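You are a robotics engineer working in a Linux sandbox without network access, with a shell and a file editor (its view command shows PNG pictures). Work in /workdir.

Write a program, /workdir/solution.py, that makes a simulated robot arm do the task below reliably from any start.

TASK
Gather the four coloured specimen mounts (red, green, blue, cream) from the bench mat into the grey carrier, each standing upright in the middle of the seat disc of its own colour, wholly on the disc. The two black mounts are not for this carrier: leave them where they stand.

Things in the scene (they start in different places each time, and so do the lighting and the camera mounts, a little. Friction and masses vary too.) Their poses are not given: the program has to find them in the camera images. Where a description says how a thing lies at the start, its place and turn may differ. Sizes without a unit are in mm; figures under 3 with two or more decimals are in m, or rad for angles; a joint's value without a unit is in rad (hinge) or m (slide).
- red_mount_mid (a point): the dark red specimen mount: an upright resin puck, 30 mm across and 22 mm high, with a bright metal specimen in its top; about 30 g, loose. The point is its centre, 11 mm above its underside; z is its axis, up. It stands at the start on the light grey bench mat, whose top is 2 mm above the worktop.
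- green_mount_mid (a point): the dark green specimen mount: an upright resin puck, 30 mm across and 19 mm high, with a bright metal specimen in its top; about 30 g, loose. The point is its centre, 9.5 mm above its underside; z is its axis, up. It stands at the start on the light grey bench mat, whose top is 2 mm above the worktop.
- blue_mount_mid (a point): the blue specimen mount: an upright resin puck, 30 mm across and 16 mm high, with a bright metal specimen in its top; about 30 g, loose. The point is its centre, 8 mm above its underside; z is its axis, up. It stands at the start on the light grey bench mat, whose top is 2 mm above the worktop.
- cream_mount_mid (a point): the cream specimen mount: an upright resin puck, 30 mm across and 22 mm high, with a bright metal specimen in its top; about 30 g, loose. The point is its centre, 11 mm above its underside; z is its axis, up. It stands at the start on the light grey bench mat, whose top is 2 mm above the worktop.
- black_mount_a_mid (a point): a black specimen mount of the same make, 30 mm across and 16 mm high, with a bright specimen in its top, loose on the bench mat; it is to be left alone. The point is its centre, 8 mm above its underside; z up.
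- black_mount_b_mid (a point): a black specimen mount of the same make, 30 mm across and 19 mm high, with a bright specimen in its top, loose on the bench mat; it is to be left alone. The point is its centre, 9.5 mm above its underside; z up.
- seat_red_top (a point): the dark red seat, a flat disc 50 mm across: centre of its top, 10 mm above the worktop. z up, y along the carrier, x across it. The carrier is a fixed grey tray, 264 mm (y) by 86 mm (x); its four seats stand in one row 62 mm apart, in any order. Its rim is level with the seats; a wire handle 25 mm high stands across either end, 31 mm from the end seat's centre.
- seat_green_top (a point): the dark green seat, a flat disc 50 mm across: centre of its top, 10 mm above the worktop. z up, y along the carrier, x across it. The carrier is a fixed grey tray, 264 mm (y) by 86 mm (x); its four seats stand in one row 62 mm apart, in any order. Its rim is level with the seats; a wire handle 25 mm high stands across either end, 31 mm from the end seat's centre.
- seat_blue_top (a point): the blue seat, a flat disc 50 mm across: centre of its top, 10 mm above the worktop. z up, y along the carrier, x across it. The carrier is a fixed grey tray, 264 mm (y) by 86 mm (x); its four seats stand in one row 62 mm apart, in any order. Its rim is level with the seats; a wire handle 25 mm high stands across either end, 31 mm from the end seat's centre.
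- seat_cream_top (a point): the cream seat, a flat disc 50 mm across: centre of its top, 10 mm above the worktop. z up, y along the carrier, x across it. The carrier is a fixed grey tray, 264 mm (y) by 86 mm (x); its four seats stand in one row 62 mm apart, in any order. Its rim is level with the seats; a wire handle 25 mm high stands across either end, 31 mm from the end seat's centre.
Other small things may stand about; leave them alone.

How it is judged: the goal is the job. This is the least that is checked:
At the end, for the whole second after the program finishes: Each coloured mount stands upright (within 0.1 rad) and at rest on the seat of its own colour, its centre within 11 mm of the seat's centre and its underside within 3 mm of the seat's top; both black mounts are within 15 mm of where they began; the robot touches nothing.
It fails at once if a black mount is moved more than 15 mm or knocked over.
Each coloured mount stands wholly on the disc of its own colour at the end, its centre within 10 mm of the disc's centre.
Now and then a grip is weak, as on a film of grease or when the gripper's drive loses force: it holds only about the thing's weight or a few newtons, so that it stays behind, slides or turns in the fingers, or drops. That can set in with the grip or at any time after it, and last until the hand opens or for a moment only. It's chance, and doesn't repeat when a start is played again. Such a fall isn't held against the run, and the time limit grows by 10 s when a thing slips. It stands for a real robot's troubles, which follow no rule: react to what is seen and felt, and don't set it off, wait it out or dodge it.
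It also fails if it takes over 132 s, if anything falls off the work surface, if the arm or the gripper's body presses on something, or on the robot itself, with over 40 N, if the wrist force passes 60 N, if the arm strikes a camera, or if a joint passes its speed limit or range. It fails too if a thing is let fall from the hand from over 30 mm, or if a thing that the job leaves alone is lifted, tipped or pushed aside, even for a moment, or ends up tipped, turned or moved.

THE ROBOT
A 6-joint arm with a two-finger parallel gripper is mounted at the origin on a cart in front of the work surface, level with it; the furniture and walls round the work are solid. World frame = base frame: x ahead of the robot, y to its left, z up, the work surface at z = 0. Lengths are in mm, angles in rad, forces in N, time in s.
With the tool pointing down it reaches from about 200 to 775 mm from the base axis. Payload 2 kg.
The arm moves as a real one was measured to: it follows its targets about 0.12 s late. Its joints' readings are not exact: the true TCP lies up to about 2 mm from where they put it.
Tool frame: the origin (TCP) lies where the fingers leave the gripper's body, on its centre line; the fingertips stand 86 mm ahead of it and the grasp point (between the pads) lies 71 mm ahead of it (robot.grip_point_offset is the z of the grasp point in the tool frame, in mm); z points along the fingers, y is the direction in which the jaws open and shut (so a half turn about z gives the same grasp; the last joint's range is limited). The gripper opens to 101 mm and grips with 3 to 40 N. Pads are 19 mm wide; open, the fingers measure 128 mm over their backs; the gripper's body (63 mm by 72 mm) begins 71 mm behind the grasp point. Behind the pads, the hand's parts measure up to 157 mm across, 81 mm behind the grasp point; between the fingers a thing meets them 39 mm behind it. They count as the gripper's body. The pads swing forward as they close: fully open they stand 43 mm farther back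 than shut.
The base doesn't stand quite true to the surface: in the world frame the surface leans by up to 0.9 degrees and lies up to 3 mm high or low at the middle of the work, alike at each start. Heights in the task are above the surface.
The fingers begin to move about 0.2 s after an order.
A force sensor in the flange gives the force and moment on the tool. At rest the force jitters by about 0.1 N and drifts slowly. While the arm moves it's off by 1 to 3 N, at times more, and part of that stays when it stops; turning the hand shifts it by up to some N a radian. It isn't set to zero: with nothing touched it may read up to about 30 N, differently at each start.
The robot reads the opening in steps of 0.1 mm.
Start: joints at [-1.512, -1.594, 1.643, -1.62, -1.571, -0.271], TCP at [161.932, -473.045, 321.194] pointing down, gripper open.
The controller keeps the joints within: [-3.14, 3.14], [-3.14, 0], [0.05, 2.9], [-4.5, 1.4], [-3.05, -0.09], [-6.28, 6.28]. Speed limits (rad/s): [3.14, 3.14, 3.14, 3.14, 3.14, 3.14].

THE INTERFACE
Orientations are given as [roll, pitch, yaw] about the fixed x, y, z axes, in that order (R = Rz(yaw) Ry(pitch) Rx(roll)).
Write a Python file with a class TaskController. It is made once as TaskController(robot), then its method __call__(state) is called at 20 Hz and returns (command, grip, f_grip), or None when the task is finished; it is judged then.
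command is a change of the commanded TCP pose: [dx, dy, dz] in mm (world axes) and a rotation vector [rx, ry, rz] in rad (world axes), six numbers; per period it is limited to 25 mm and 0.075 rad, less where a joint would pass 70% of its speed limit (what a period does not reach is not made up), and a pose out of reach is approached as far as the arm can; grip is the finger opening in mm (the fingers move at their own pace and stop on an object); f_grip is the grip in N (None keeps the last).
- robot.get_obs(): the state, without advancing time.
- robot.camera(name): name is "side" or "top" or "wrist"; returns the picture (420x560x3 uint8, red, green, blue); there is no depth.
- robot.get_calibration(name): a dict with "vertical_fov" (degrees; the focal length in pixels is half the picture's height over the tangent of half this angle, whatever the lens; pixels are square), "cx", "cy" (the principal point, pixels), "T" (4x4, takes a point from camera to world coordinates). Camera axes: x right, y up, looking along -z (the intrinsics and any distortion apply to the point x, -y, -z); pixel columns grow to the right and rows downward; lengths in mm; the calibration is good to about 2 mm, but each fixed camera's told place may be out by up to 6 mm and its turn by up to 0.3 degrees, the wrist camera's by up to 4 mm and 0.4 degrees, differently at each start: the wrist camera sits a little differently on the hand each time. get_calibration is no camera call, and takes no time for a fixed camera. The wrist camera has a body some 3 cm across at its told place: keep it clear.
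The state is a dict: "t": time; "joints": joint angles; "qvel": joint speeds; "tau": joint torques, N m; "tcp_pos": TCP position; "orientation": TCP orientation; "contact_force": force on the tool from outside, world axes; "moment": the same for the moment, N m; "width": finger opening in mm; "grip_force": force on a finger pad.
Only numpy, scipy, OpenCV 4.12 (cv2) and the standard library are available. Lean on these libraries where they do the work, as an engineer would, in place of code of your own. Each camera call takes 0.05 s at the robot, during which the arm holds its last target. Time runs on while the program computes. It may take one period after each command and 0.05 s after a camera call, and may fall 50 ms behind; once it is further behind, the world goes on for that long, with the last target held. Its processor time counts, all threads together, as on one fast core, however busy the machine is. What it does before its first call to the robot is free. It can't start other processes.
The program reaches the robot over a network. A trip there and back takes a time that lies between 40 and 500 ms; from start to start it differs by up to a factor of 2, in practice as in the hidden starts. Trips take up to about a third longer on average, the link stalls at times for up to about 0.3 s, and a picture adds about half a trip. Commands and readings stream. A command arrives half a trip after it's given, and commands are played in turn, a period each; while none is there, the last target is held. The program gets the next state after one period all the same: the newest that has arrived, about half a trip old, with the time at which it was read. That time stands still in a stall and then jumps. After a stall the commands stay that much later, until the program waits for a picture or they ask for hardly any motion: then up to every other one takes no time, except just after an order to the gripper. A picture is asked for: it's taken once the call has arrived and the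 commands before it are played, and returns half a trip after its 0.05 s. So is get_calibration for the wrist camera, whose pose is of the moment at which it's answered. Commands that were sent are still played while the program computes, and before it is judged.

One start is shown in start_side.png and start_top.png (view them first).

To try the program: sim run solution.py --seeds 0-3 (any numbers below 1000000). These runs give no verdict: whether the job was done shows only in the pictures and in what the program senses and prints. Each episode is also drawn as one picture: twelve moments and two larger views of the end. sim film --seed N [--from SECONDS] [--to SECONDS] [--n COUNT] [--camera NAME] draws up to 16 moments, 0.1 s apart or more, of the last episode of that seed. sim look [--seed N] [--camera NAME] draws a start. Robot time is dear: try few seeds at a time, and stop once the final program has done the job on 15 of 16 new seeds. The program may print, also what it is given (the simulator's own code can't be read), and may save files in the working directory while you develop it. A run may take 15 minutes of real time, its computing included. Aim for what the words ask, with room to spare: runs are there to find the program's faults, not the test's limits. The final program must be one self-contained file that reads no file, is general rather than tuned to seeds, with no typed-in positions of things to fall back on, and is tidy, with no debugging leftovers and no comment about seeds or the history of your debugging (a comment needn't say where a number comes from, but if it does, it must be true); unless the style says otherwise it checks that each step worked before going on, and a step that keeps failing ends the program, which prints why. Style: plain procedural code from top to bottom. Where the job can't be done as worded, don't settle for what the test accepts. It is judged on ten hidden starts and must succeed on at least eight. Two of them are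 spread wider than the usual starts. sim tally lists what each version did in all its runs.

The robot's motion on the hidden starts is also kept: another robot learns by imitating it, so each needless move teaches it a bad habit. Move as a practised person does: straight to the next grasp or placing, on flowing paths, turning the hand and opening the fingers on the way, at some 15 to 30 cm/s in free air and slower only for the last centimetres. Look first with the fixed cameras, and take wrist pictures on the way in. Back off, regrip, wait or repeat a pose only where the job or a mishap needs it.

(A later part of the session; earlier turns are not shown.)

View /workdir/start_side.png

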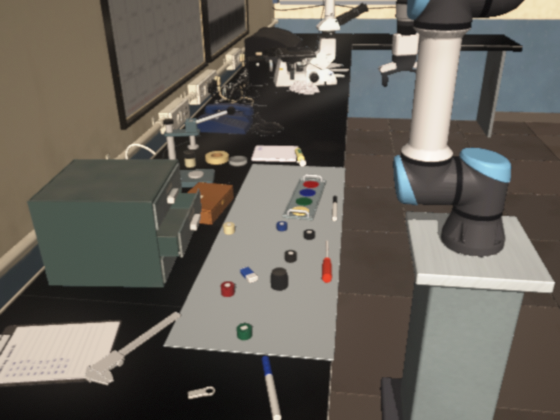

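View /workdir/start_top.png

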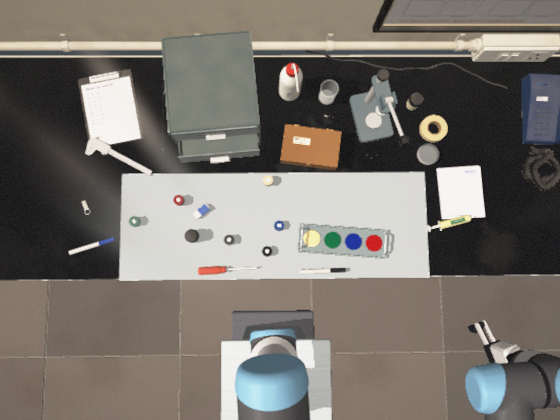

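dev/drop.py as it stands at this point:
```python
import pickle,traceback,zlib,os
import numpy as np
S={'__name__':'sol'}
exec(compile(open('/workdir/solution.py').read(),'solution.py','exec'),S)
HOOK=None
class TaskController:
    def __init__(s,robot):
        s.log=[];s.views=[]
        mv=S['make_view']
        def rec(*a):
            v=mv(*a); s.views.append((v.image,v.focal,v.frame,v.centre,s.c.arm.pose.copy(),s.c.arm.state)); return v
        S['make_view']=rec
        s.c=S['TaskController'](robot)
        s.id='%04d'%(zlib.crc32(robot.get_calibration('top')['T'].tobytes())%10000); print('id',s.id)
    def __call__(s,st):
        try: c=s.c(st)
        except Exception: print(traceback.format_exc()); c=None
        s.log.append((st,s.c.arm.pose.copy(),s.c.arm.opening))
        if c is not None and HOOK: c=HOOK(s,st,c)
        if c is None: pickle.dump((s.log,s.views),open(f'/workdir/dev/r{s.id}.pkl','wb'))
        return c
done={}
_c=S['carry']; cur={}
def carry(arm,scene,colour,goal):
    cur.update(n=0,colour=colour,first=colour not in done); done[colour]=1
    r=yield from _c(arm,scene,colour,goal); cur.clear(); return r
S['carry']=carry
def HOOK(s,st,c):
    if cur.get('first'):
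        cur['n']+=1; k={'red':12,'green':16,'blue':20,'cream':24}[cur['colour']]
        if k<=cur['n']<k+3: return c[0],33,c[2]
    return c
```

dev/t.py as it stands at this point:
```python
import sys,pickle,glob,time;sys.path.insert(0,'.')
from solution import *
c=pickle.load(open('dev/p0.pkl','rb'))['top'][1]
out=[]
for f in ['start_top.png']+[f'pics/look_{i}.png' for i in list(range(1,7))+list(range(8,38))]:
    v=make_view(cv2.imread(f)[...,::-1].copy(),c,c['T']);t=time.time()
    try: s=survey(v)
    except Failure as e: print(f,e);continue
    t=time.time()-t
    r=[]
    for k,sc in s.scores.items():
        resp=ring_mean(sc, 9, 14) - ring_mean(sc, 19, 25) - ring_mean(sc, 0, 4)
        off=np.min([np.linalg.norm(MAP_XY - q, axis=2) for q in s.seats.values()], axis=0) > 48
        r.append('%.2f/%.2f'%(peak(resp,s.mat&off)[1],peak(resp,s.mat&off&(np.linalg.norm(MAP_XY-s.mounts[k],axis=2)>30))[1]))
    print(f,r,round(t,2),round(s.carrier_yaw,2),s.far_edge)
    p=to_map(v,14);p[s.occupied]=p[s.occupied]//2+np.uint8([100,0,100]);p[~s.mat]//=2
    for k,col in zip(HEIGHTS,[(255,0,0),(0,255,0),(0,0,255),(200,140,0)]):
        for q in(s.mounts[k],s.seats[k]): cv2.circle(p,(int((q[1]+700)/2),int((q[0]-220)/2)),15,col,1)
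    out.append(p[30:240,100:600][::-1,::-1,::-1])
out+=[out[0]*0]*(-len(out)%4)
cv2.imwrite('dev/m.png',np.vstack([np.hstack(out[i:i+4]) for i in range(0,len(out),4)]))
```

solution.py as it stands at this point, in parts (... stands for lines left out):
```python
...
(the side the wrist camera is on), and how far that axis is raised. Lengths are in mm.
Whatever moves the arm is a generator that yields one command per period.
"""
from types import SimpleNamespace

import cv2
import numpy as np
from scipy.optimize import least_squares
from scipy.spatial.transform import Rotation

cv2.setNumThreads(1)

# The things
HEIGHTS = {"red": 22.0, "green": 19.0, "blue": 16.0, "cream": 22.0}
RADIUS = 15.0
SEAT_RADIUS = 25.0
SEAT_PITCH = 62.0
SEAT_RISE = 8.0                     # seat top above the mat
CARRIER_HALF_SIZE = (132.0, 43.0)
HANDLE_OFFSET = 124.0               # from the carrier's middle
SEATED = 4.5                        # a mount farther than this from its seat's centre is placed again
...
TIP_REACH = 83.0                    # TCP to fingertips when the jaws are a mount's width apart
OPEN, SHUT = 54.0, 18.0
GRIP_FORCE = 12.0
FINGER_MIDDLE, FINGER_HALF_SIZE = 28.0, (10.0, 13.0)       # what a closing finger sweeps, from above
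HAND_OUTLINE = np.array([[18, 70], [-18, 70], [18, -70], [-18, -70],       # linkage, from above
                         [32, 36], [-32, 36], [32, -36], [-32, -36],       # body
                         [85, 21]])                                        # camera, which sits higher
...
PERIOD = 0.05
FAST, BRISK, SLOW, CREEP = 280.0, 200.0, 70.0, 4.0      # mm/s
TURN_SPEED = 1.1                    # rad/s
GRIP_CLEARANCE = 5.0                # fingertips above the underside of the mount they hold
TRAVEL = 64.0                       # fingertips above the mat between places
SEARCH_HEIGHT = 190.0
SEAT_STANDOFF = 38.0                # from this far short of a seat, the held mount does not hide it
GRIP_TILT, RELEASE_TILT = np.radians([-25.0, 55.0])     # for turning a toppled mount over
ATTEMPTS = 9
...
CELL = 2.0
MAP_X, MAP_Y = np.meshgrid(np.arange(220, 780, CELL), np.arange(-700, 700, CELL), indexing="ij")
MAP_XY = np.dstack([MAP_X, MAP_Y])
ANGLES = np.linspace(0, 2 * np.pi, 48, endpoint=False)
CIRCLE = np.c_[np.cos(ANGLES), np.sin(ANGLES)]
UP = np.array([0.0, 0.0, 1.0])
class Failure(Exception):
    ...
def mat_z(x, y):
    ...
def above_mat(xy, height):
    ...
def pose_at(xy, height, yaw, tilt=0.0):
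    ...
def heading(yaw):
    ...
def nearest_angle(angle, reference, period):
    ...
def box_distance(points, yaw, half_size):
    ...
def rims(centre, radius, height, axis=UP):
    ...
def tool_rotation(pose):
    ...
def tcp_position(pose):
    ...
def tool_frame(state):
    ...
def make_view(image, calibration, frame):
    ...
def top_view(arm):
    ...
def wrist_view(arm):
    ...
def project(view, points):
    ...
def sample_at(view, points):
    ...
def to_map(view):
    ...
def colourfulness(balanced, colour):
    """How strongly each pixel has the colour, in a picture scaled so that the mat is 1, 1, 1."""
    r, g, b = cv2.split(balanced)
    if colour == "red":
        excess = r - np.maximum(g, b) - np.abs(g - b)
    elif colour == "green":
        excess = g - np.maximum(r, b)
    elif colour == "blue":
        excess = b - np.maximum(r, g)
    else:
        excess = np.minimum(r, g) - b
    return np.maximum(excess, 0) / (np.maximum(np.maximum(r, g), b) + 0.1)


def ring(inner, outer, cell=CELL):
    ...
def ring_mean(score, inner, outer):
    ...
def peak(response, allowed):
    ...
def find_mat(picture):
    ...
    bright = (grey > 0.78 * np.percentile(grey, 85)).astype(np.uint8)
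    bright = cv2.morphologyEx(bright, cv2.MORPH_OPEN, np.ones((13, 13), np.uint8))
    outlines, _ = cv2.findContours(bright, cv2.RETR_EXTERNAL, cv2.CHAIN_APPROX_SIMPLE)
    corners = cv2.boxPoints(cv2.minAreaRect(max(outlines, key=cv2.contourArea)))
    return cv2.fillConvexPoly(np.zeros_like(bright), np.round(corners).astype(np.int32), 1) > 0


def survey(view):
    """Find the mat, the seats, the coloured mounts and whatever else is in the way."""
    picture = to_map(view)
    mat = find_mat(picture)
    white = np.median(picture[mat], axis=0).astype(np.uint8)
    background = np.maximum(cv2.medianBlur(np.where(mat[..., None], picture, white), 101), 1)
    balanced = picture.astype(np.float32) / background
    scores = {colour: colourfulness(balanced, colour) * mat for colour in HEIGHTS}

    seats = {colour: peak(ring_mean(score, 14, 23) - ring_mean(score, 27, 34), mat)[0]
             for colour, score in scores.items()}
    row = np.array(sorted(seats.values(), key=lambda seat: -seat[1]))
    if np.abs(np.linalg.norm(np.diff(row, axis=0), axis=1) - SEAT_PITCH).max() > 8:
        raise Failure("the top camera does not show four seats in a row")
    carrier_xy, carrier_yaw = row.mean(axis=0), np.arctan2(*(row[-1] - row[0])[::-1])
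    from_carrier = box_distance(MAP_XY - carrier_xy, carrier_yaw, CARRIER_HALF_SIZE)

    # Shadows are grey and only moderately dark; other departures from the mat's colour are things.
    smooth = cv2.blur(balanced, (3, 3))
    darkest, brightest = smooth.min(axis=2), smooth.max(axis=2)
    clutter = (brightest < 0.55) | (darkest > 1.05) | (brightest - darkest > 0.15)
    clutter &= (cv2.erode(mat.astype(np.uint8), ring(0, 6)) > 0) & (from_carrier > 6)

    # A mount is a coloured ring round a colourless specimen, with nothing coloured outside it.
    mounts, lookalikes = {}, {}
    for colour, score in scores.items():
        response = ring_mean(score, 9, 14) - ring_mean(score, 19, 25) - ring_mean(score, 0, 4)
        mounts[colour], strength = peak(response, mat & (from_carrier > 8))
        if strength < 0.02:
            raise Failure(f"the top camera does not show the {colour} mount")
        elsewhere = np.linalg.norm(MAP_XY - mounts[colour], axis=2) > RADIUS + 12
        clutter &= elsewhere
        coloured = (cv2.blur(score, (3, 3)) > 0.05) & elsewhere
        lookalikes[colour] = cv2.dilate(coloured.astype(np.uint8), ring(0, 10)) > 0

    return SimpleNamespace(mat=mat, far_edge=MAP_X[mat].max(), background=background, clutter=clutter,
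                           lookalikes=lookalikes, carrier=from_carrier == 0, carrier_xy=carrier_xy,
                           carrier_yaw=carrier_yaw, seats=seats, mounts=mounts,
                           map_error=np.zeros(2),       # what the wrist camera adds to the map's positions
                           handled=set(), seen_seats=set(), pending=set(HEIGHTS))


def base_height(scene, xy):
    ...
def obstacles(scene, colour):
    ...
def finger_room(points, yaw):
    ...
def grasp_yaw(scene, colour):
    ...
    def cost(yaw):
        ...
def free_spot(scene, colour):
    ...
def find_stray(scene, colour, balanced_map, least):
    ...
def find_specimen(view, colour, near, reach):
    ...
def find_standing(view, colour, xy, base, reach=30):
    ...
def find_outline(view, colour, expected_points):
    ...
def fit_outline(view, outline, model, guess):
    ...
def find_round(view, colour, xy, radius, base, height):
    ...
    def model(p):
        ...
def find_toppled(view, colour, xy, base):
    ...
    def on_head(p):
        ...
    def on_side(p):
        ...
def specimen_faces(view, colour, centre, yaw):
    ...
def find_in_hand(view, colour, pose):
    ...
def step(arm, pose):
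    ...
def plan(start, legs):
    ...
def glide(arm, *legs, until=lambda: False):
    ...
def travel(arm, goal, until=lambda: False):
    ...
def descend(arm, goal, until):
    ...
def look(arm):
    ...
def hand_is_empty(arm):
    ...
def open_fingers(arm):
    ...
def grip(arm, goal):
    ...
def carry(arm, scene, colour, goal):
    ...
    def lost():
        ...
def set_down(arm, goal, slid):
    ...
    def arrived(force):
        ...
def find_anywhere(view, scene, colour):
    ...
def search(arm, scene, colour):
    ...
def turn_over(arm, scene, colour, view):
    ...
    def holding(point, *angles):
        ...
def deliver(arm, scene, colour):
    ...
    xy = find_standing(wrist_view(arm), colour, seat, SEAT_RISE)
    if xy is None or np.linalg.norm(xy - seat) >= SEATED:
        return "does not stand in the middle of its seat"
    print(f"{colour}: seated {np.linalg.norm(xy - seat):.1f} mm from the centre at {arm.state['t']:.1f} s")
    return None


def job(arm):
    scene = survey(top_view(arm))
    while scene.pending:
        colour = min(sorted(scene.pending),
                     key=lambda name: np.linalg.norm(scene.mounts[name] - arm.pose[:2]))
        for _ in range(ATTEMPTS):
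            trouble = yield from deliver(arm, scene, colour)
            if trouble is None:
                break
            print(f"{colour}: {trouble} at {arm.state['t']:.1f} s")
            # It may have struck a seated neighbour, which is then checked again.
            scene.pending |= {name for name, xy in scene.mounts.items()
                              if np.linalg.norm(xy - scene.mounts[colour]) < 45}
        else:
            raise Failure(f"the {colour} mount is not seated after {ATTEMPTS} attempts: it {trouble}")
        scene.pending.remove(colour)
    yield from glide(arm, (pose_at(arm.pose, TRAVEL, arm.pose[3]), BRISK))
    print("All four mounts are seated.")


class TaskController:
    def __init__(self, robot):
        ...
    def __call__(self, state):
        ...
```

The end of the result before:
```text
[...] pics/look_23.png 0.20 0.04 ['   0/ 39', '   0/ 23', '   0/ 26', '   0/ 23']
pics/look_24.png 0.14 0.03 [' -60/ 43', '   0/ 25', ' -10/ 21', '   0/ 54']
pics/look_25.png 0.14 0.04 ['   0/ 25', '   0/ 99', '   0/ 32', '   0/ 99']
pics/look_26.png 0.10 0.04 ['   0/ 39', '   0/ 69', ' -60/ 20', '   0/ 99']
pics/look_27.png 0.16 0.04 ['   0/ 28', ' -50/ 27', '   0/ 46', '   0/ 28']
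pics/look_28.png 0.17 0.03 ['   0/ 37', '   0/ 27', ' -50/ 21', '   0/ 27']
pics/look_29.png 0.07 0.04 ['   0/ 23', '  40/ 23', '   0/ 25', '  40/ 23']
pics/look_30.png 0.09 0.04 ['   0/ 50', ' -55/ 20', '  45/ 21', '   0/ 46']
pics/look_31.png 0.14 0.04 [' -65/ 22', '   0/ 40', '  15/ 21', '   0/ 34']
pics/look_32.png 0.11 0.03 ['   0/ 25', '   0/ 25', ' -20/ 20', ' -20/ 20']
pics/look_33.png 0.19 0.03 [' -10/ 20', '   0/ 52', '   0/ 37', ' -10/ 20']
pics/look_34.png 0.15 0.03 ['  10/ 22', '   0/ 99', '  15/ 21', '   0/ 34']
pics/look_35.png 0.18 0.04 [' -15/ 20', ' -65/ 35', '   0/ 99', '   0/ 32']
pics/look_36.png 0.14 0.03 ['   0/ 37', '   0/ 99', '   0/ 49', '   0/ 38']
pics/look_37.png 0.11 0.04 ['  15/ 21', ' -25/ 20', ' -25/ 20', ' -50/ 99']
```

```bash
cd /workdir; python3 - <<'E'
s=open('solution.py').read()
def rep(a,b):
    global s
    assert s.count(a)==1,a
    s=s.replace(a,b)
rep('''    seats = {colour: peak(ring_mean(score, 14, 23) - ring_mean(score, 27, 34), mat)[0]
             for colour, score in scores.items()}
''','''    seats = find_seats(scores, mat)
''')
rep('''def survey(view):''','''def find_seats(scores, mat):
    """The three strongly coloured discs give the row; the pale cream one is sought in its vacant places."""
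    discs = {colour: ring_mean(score, 14, 23) - ring_mean(score, 27, 34) for colour, score in scores.items()}
    seats = {colour: peak(discs[colour], mat)[0] for colour in ("red", "green", "blue")}
    first, middle, last = sorted(seats.values(), key=lambda seat: seat[1])
    pitch = (last - first) / max(round(np.linalg.norm(last - first) / SEAT_PITCH), 1)
    vacant = np.zeros_like(mat)
    for place in [first + k * pitch for k in (1, 2, 3)] + [last - 3 * pitch]:
        if min(np.linalg.norm(place - seat) for seat in (first, middle, last)) > SEAT_RADIUS:
            vacant |= np.linalg.norm(MAP_XY - place, axis=2) < 5
    seats["cream"] = peak(discs["cream"], vacant)[0]
    return seats


def survey(view):''')
rep("        excess = np.minimum(r, g) - b\n","        excess = np.minimum(r, g) - b - np.maximum(r - 1.4 * g, 0)\n")
rep('''        colour = min(sorted(scene.pending),
                     key=lambda name: np.linalg.norm(scene.mounts[name] - arm.pose[:2]))
''','''        colour = next_mount(arm, scene)
''')
rep('''def job(arm):''','''def next_mount(arm, scene):
    """The nearest mount still to do, except that one that is hemmed in waits for its neighbours."""
    def cost(colour):
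        room = finger_room(obstacles(scene, colour), grasp_yaw(scene, colour))
        return np.linalg.norm(scene.mounts[colour] - arm.pose[:2]) + 30 * max(15 - room, 0)

    return min(sorted(scene.pending), key=cost)


def job(arm):''')
open('solution.py','w').write(s)
E
python3 dev/t.py 2>&1 | head -3; sed -i 's/for k,sc in s.scores.items():/for k,sc in [(k,colourfulness(to_map(v).astype("f4")\/s.background,k)*s.mat) for k in HEIGHTS]:/; s/s.occupied/s.clutter/g; s/to_map(v,14)/to_map(v)/' dev/t.py; sed -i "s/'%.2f\/%.2f'/'%.3f\/%.3f'/" dev/t.py; python3 dev/t.py | cut -c1-110
```

View /workdir/dev/m.png

```text
Traceback (most recent call last):
  File "/workdir/dev/t.py", line 11, in <module>
    for k,sc in s.scores.items():
start_top.png ['0.425/0.034', '0.081/0.001', '0.290/0.043', '0.116/0.012'] 0.23 -1.66 606.0
pics/look_1.png ['0.486/0.045', '0.174/0.003', '0.295/0.047', '0.119/0.019'] 0.22 -1.37 638.0
pics/look_2.png ['0.441/0.049', '0.162/0.003', '0.288/0.050', '0.115/0.013'] 0.23 -1.74 630.0
pics/look_3.png ['0.481/0.054', '0.165/0.001', '0.313/0.051', '0.087/0.007'] 0.23 -1.54 628.0
pics/look_4.png ['0.516/0.053', '0.173/0.004', '0.284/0.047', '0.074/0.019'] 0.22 -1.74 602.0
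pics/look_5.png ['0.500/0.054', '0.181/0.003', '0.239/0.049', '0.116/0.029'] 0.23 -1.67 616.0
pics/look_6.png ['0.356/0.055', '0.103/0.001', '0.226/0.044', '0.043/0.004'] 0.22 -1.67 644.0
pics/look_8.png ['0.382/0.052', '0.123/0.002', '0.226/0.052', '0.099/0.009'] 0.21 -1.72 626.0
pics/look_9.png ['0.483/0.039', '0.172/0.002', '0.304/0.044', '0.093/0.019'] 0.22 -1.8 612.0
pics/look_10.png ['0.475/0.062', '0.160/0.003', '0.293/0.040', '0.076/0.018'] 0.22 -1.76 638.0
pics/look_11.png ['0.378/0.045', '0.126/0.002', '0.251/0.048', '0.094/0.008'] 0.22 -1.68 638.0
pics/look_12.png ['0.506/0.039', '0.177/0.002', '0.308/0.049', '0.107/0.021'] 0.21 -1.41 608.0
pics/look_13.png ['0.400/0.059', '0.121/0.002', '0.230/0.043', '0.092/0.007'] 0.21 -1.79 628.0
pics/look_14.png ['0.497/0.050', '0.171/0.002', '0.290/0.050', '0.105/0.027'] 0.22 -1.66 632.0
pics/look_15.png ['0.414/0.047', '0.156/0.002', '0.210/0.042', '0.117/0.018'] 0.22 -1.64 634.0
pics/look_16.png ['0.442/0.039', '0.161/0.004', '0.291/0.045', '0.102/0.017'] 0.21 -1.76 622.0
pics/look_17.png ['0.336/0.052', '0.126/0.002', '0.220/0.046', '0.094/0.010'] 0.21 -1.76 614.0
pics/look_18.png ['0.459/0.039', '0.157/0.002', '0.300/0.053', '0.096/0.010'] 0.22 -1.56 620.0
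pics/look_19.png ['0.324/0.048', '0.120/0.002', '0.226/0.045', '0.084/0.005'] 0.22 -1.79 620.0
pics/look_20.png ['0.517/0.050', '0.183/0.002', '0.267/0.044', '0.103/0.032'] 0.22 -1.54 614.0
pics/look_21.png ['0.470/0.041', '0.162/0.003', '0.292/0.046', '0.121/0.015'] 0.22 -1.78 646.0
pics/look_22.png ['0.379/0.052', '0.169/0.001', '0.241/0.050', '0.070/0.006'] 0.22 -1.59 640.0
pics/look_23.png ['0.350/0.041', '0.142/0.002', '0.234/0.048', '0.096/0.008'] 0.22 -1.67 642.0
pics/look_24.png ['0.416/0.050', '0.137/0.002', '0.265/0.050', '0.079/0.005'] 0.22 -1.49 618.0
pics/look_25.png ['0.464/0.055', '0.168/0.002', '0.296/0.057', '0.100/0.014'] 0.21 -1.68 648.0
pics/look_26.png ['0.478/0.050', '0.169/0.002', '0.329/0.057', '0.085/0.008'] 0.21 -1.77 624.0
pics/look_27.png ['0.482/0.045', '0.165/0.002', '0.287/0.048', '0.116/0.024'] 0.21 -1.69 610.0
pics/look_28.png ['0.374/0.048', '0.127/0.001', '0.258/0.051', '0.081/0.007'] 0.22 -1.56 646.0
pics/look_29.png ['0.520/0.065', '0.182/0.003', '0.271/0.054', '0.124/0.014'] 0.22 -1.6 632.0
pics/look_30.png ['0.443/0.046', '0.160/0.003', '0.308/0.057', '0.051/0.010'] 0.22 -1.67 622.0
pics/look_31.png ['0.456/0.045', '0.151/0.002', '0.317/0.060', '0.077/0.011'] 0.21 -1.69 600.0
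pics/look_32.png ['0.356/0.050', '0.119/0.002', '0.186/0.033', '0.102/0.014'] 0.21 -1.49 638.0
pics/look_33.png ['0.356/0.049', '0.117/0.003', '0.193/0.036', '0.101/0.014'] 0.21 -1.4 628.0
pics/look_34.png ['0.412/0.046', '0.152/0.002', '0.225/0.044', '0.094/0.021'] 0.22 -1.63 608.0
pics/look_35.png ['0.480/0.059', '0.165/0.002', '0.313/0.053', '0.094/0.019'] 0.22 -1.52 624.0
pics/look_36.png ['0.416/0.056', '0.137/0.001', '0.248/0.042', '0.088/0.008'] 0.22 -1.53 614.0
pics/look_37.png ['0.492/0.043', '0.174/0.001', '0.285/0.047', '0.097/0.015'] 0.21 -1.67 630.0
```

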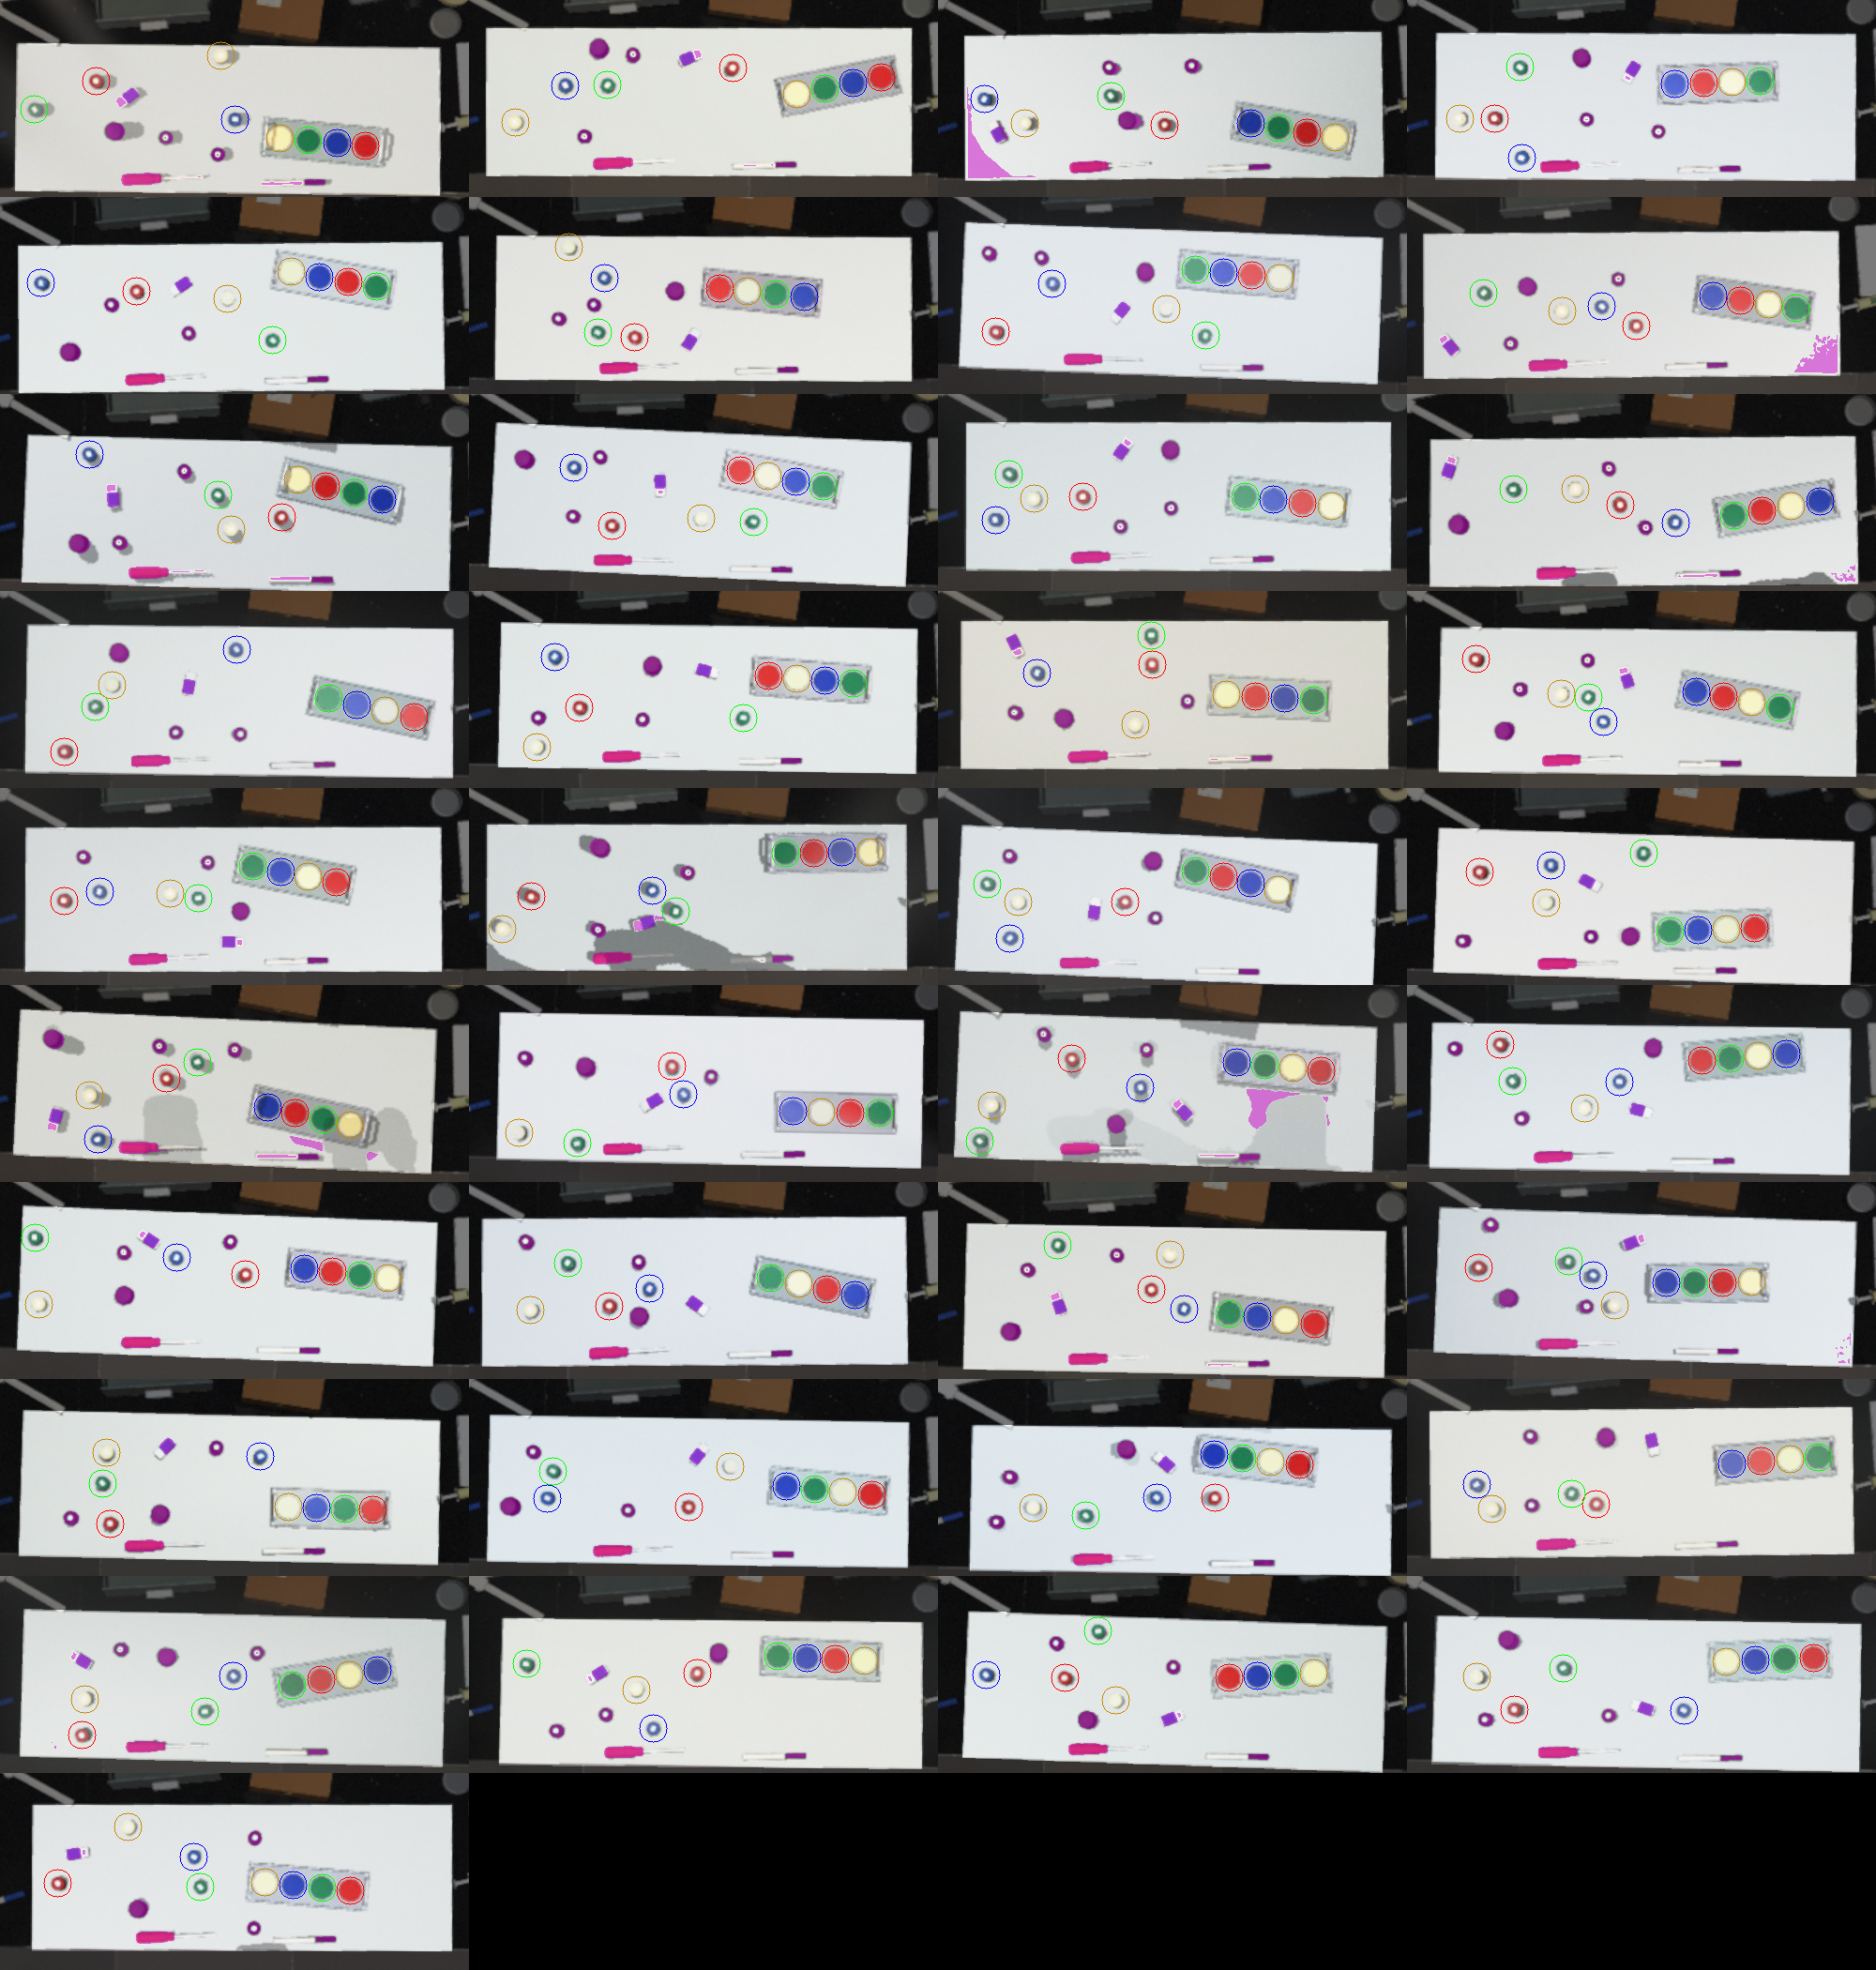

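```bash
cd /workdir; python3 - <<'E'
s=open('solution.py').read()
def rep(a,b):
    global s
    assert s.count(a)==1,a
    s=s.replace(a,b)
rep('''    white = np.median(picture[mat], axis=0).astype(np.uint8)
    background = np.maximum(cv2.medianBlur(np.where(mat[..., None], picture, white), 101), 1)
''','''    inner_mat = cv2.erode(mat.astype(np.uint8), ring(0, 8)) > 0
    nearest = distance_transform_edt(~inner_mat, return_distances=False, return_indices=True)
    background = np.maximum(cv2.medianBlur(picture[tuple(nearest)], 101), 1)
''')
rep("    clutter &= (cv2.erode(mat.astype(np.uint8), ring(0, 6)) > 0) & (from_carrier > 6)\n","")
rep('''ring(0, 10)) > 0

''','''ring(0, 10)) > 0
    clutter |= lookalikes["blue"]       # takes in the eraser's white end, which hardly shows on the mat
    clutter &= inner_mat & (from_carrier > 10)

''')
rep("from scipy.optimize","from scipy.ndimage import distance_transform_edt\nfrom scipy.optimize")
rep("strength < 0.02:","strength < 0.012:")
open('solution.py','w').write(s)
E
python3 dev/t.py | cut -c1-110 | awk '{print $1,$5,$6}' | column -c 200; sim run dev/drop.py --seeds 30,33
```

View /workdir/dev/m.png

```text
seed 30: ran (61.04 s, 0.3 s of it while the program computed)
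  peaks (forces smoothed over 0.04 s; joint_speed as a share of its limit): {'wrist_N': 10.19, 'joint_speed': 0.45}
  printed:
    id 5945
    cream: is no longer in the fingers at 6.6 s
    cream: had moved at 7.2 s
    cream: seated 0.1 mm from the centre at 11.8 s
    blue: is no longer in the fingers at 17.2 s
    blue: had moved at 17.8 s
    blue: seated 0.0 mm from the centre at 22.6 s
    green: slipped from the fingers at 27.1 s
    green: had moved at 27.9 s
    green: seated 0.2 mm from the centre at 34.5 s
    red: slipped from the fingers at 39.8 s
    red: had moved at 40.6 s
    red: had toppled at 51.1 s
    red: had moved at 52.9 s
    red: seated 0.2 mm from the centre at 59.1 s
    All four mounts are seated.
seed 33: ran (32.92 s, 0.44 s of it while the program computed)
  peaks (forces smoothed over 0.04 s; joint_speed as a share of its limit): {'wrist_N': 6.16, 'joint_speed': 0.36}
  printed:
    id 4598
    red: slipped from the fingers at 5.6 s
    red: had moved at 8.2 s
    red: had toppled at 17.6 s
    red: seated 0.4 mm from the centre at 24.1 s
    blue: is no longer in the fingers at 29.2 s
    blue: had moved at 29.8 s
    Stopped: there is no room for the fingers beside the toppled blue mount
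seed 30 drawn, picture: /workdir/pics/film_18_30.png
seed 33 drawn, picture: /workdir/pics/film_18_33.png
2 run
bash: column: command not found
```

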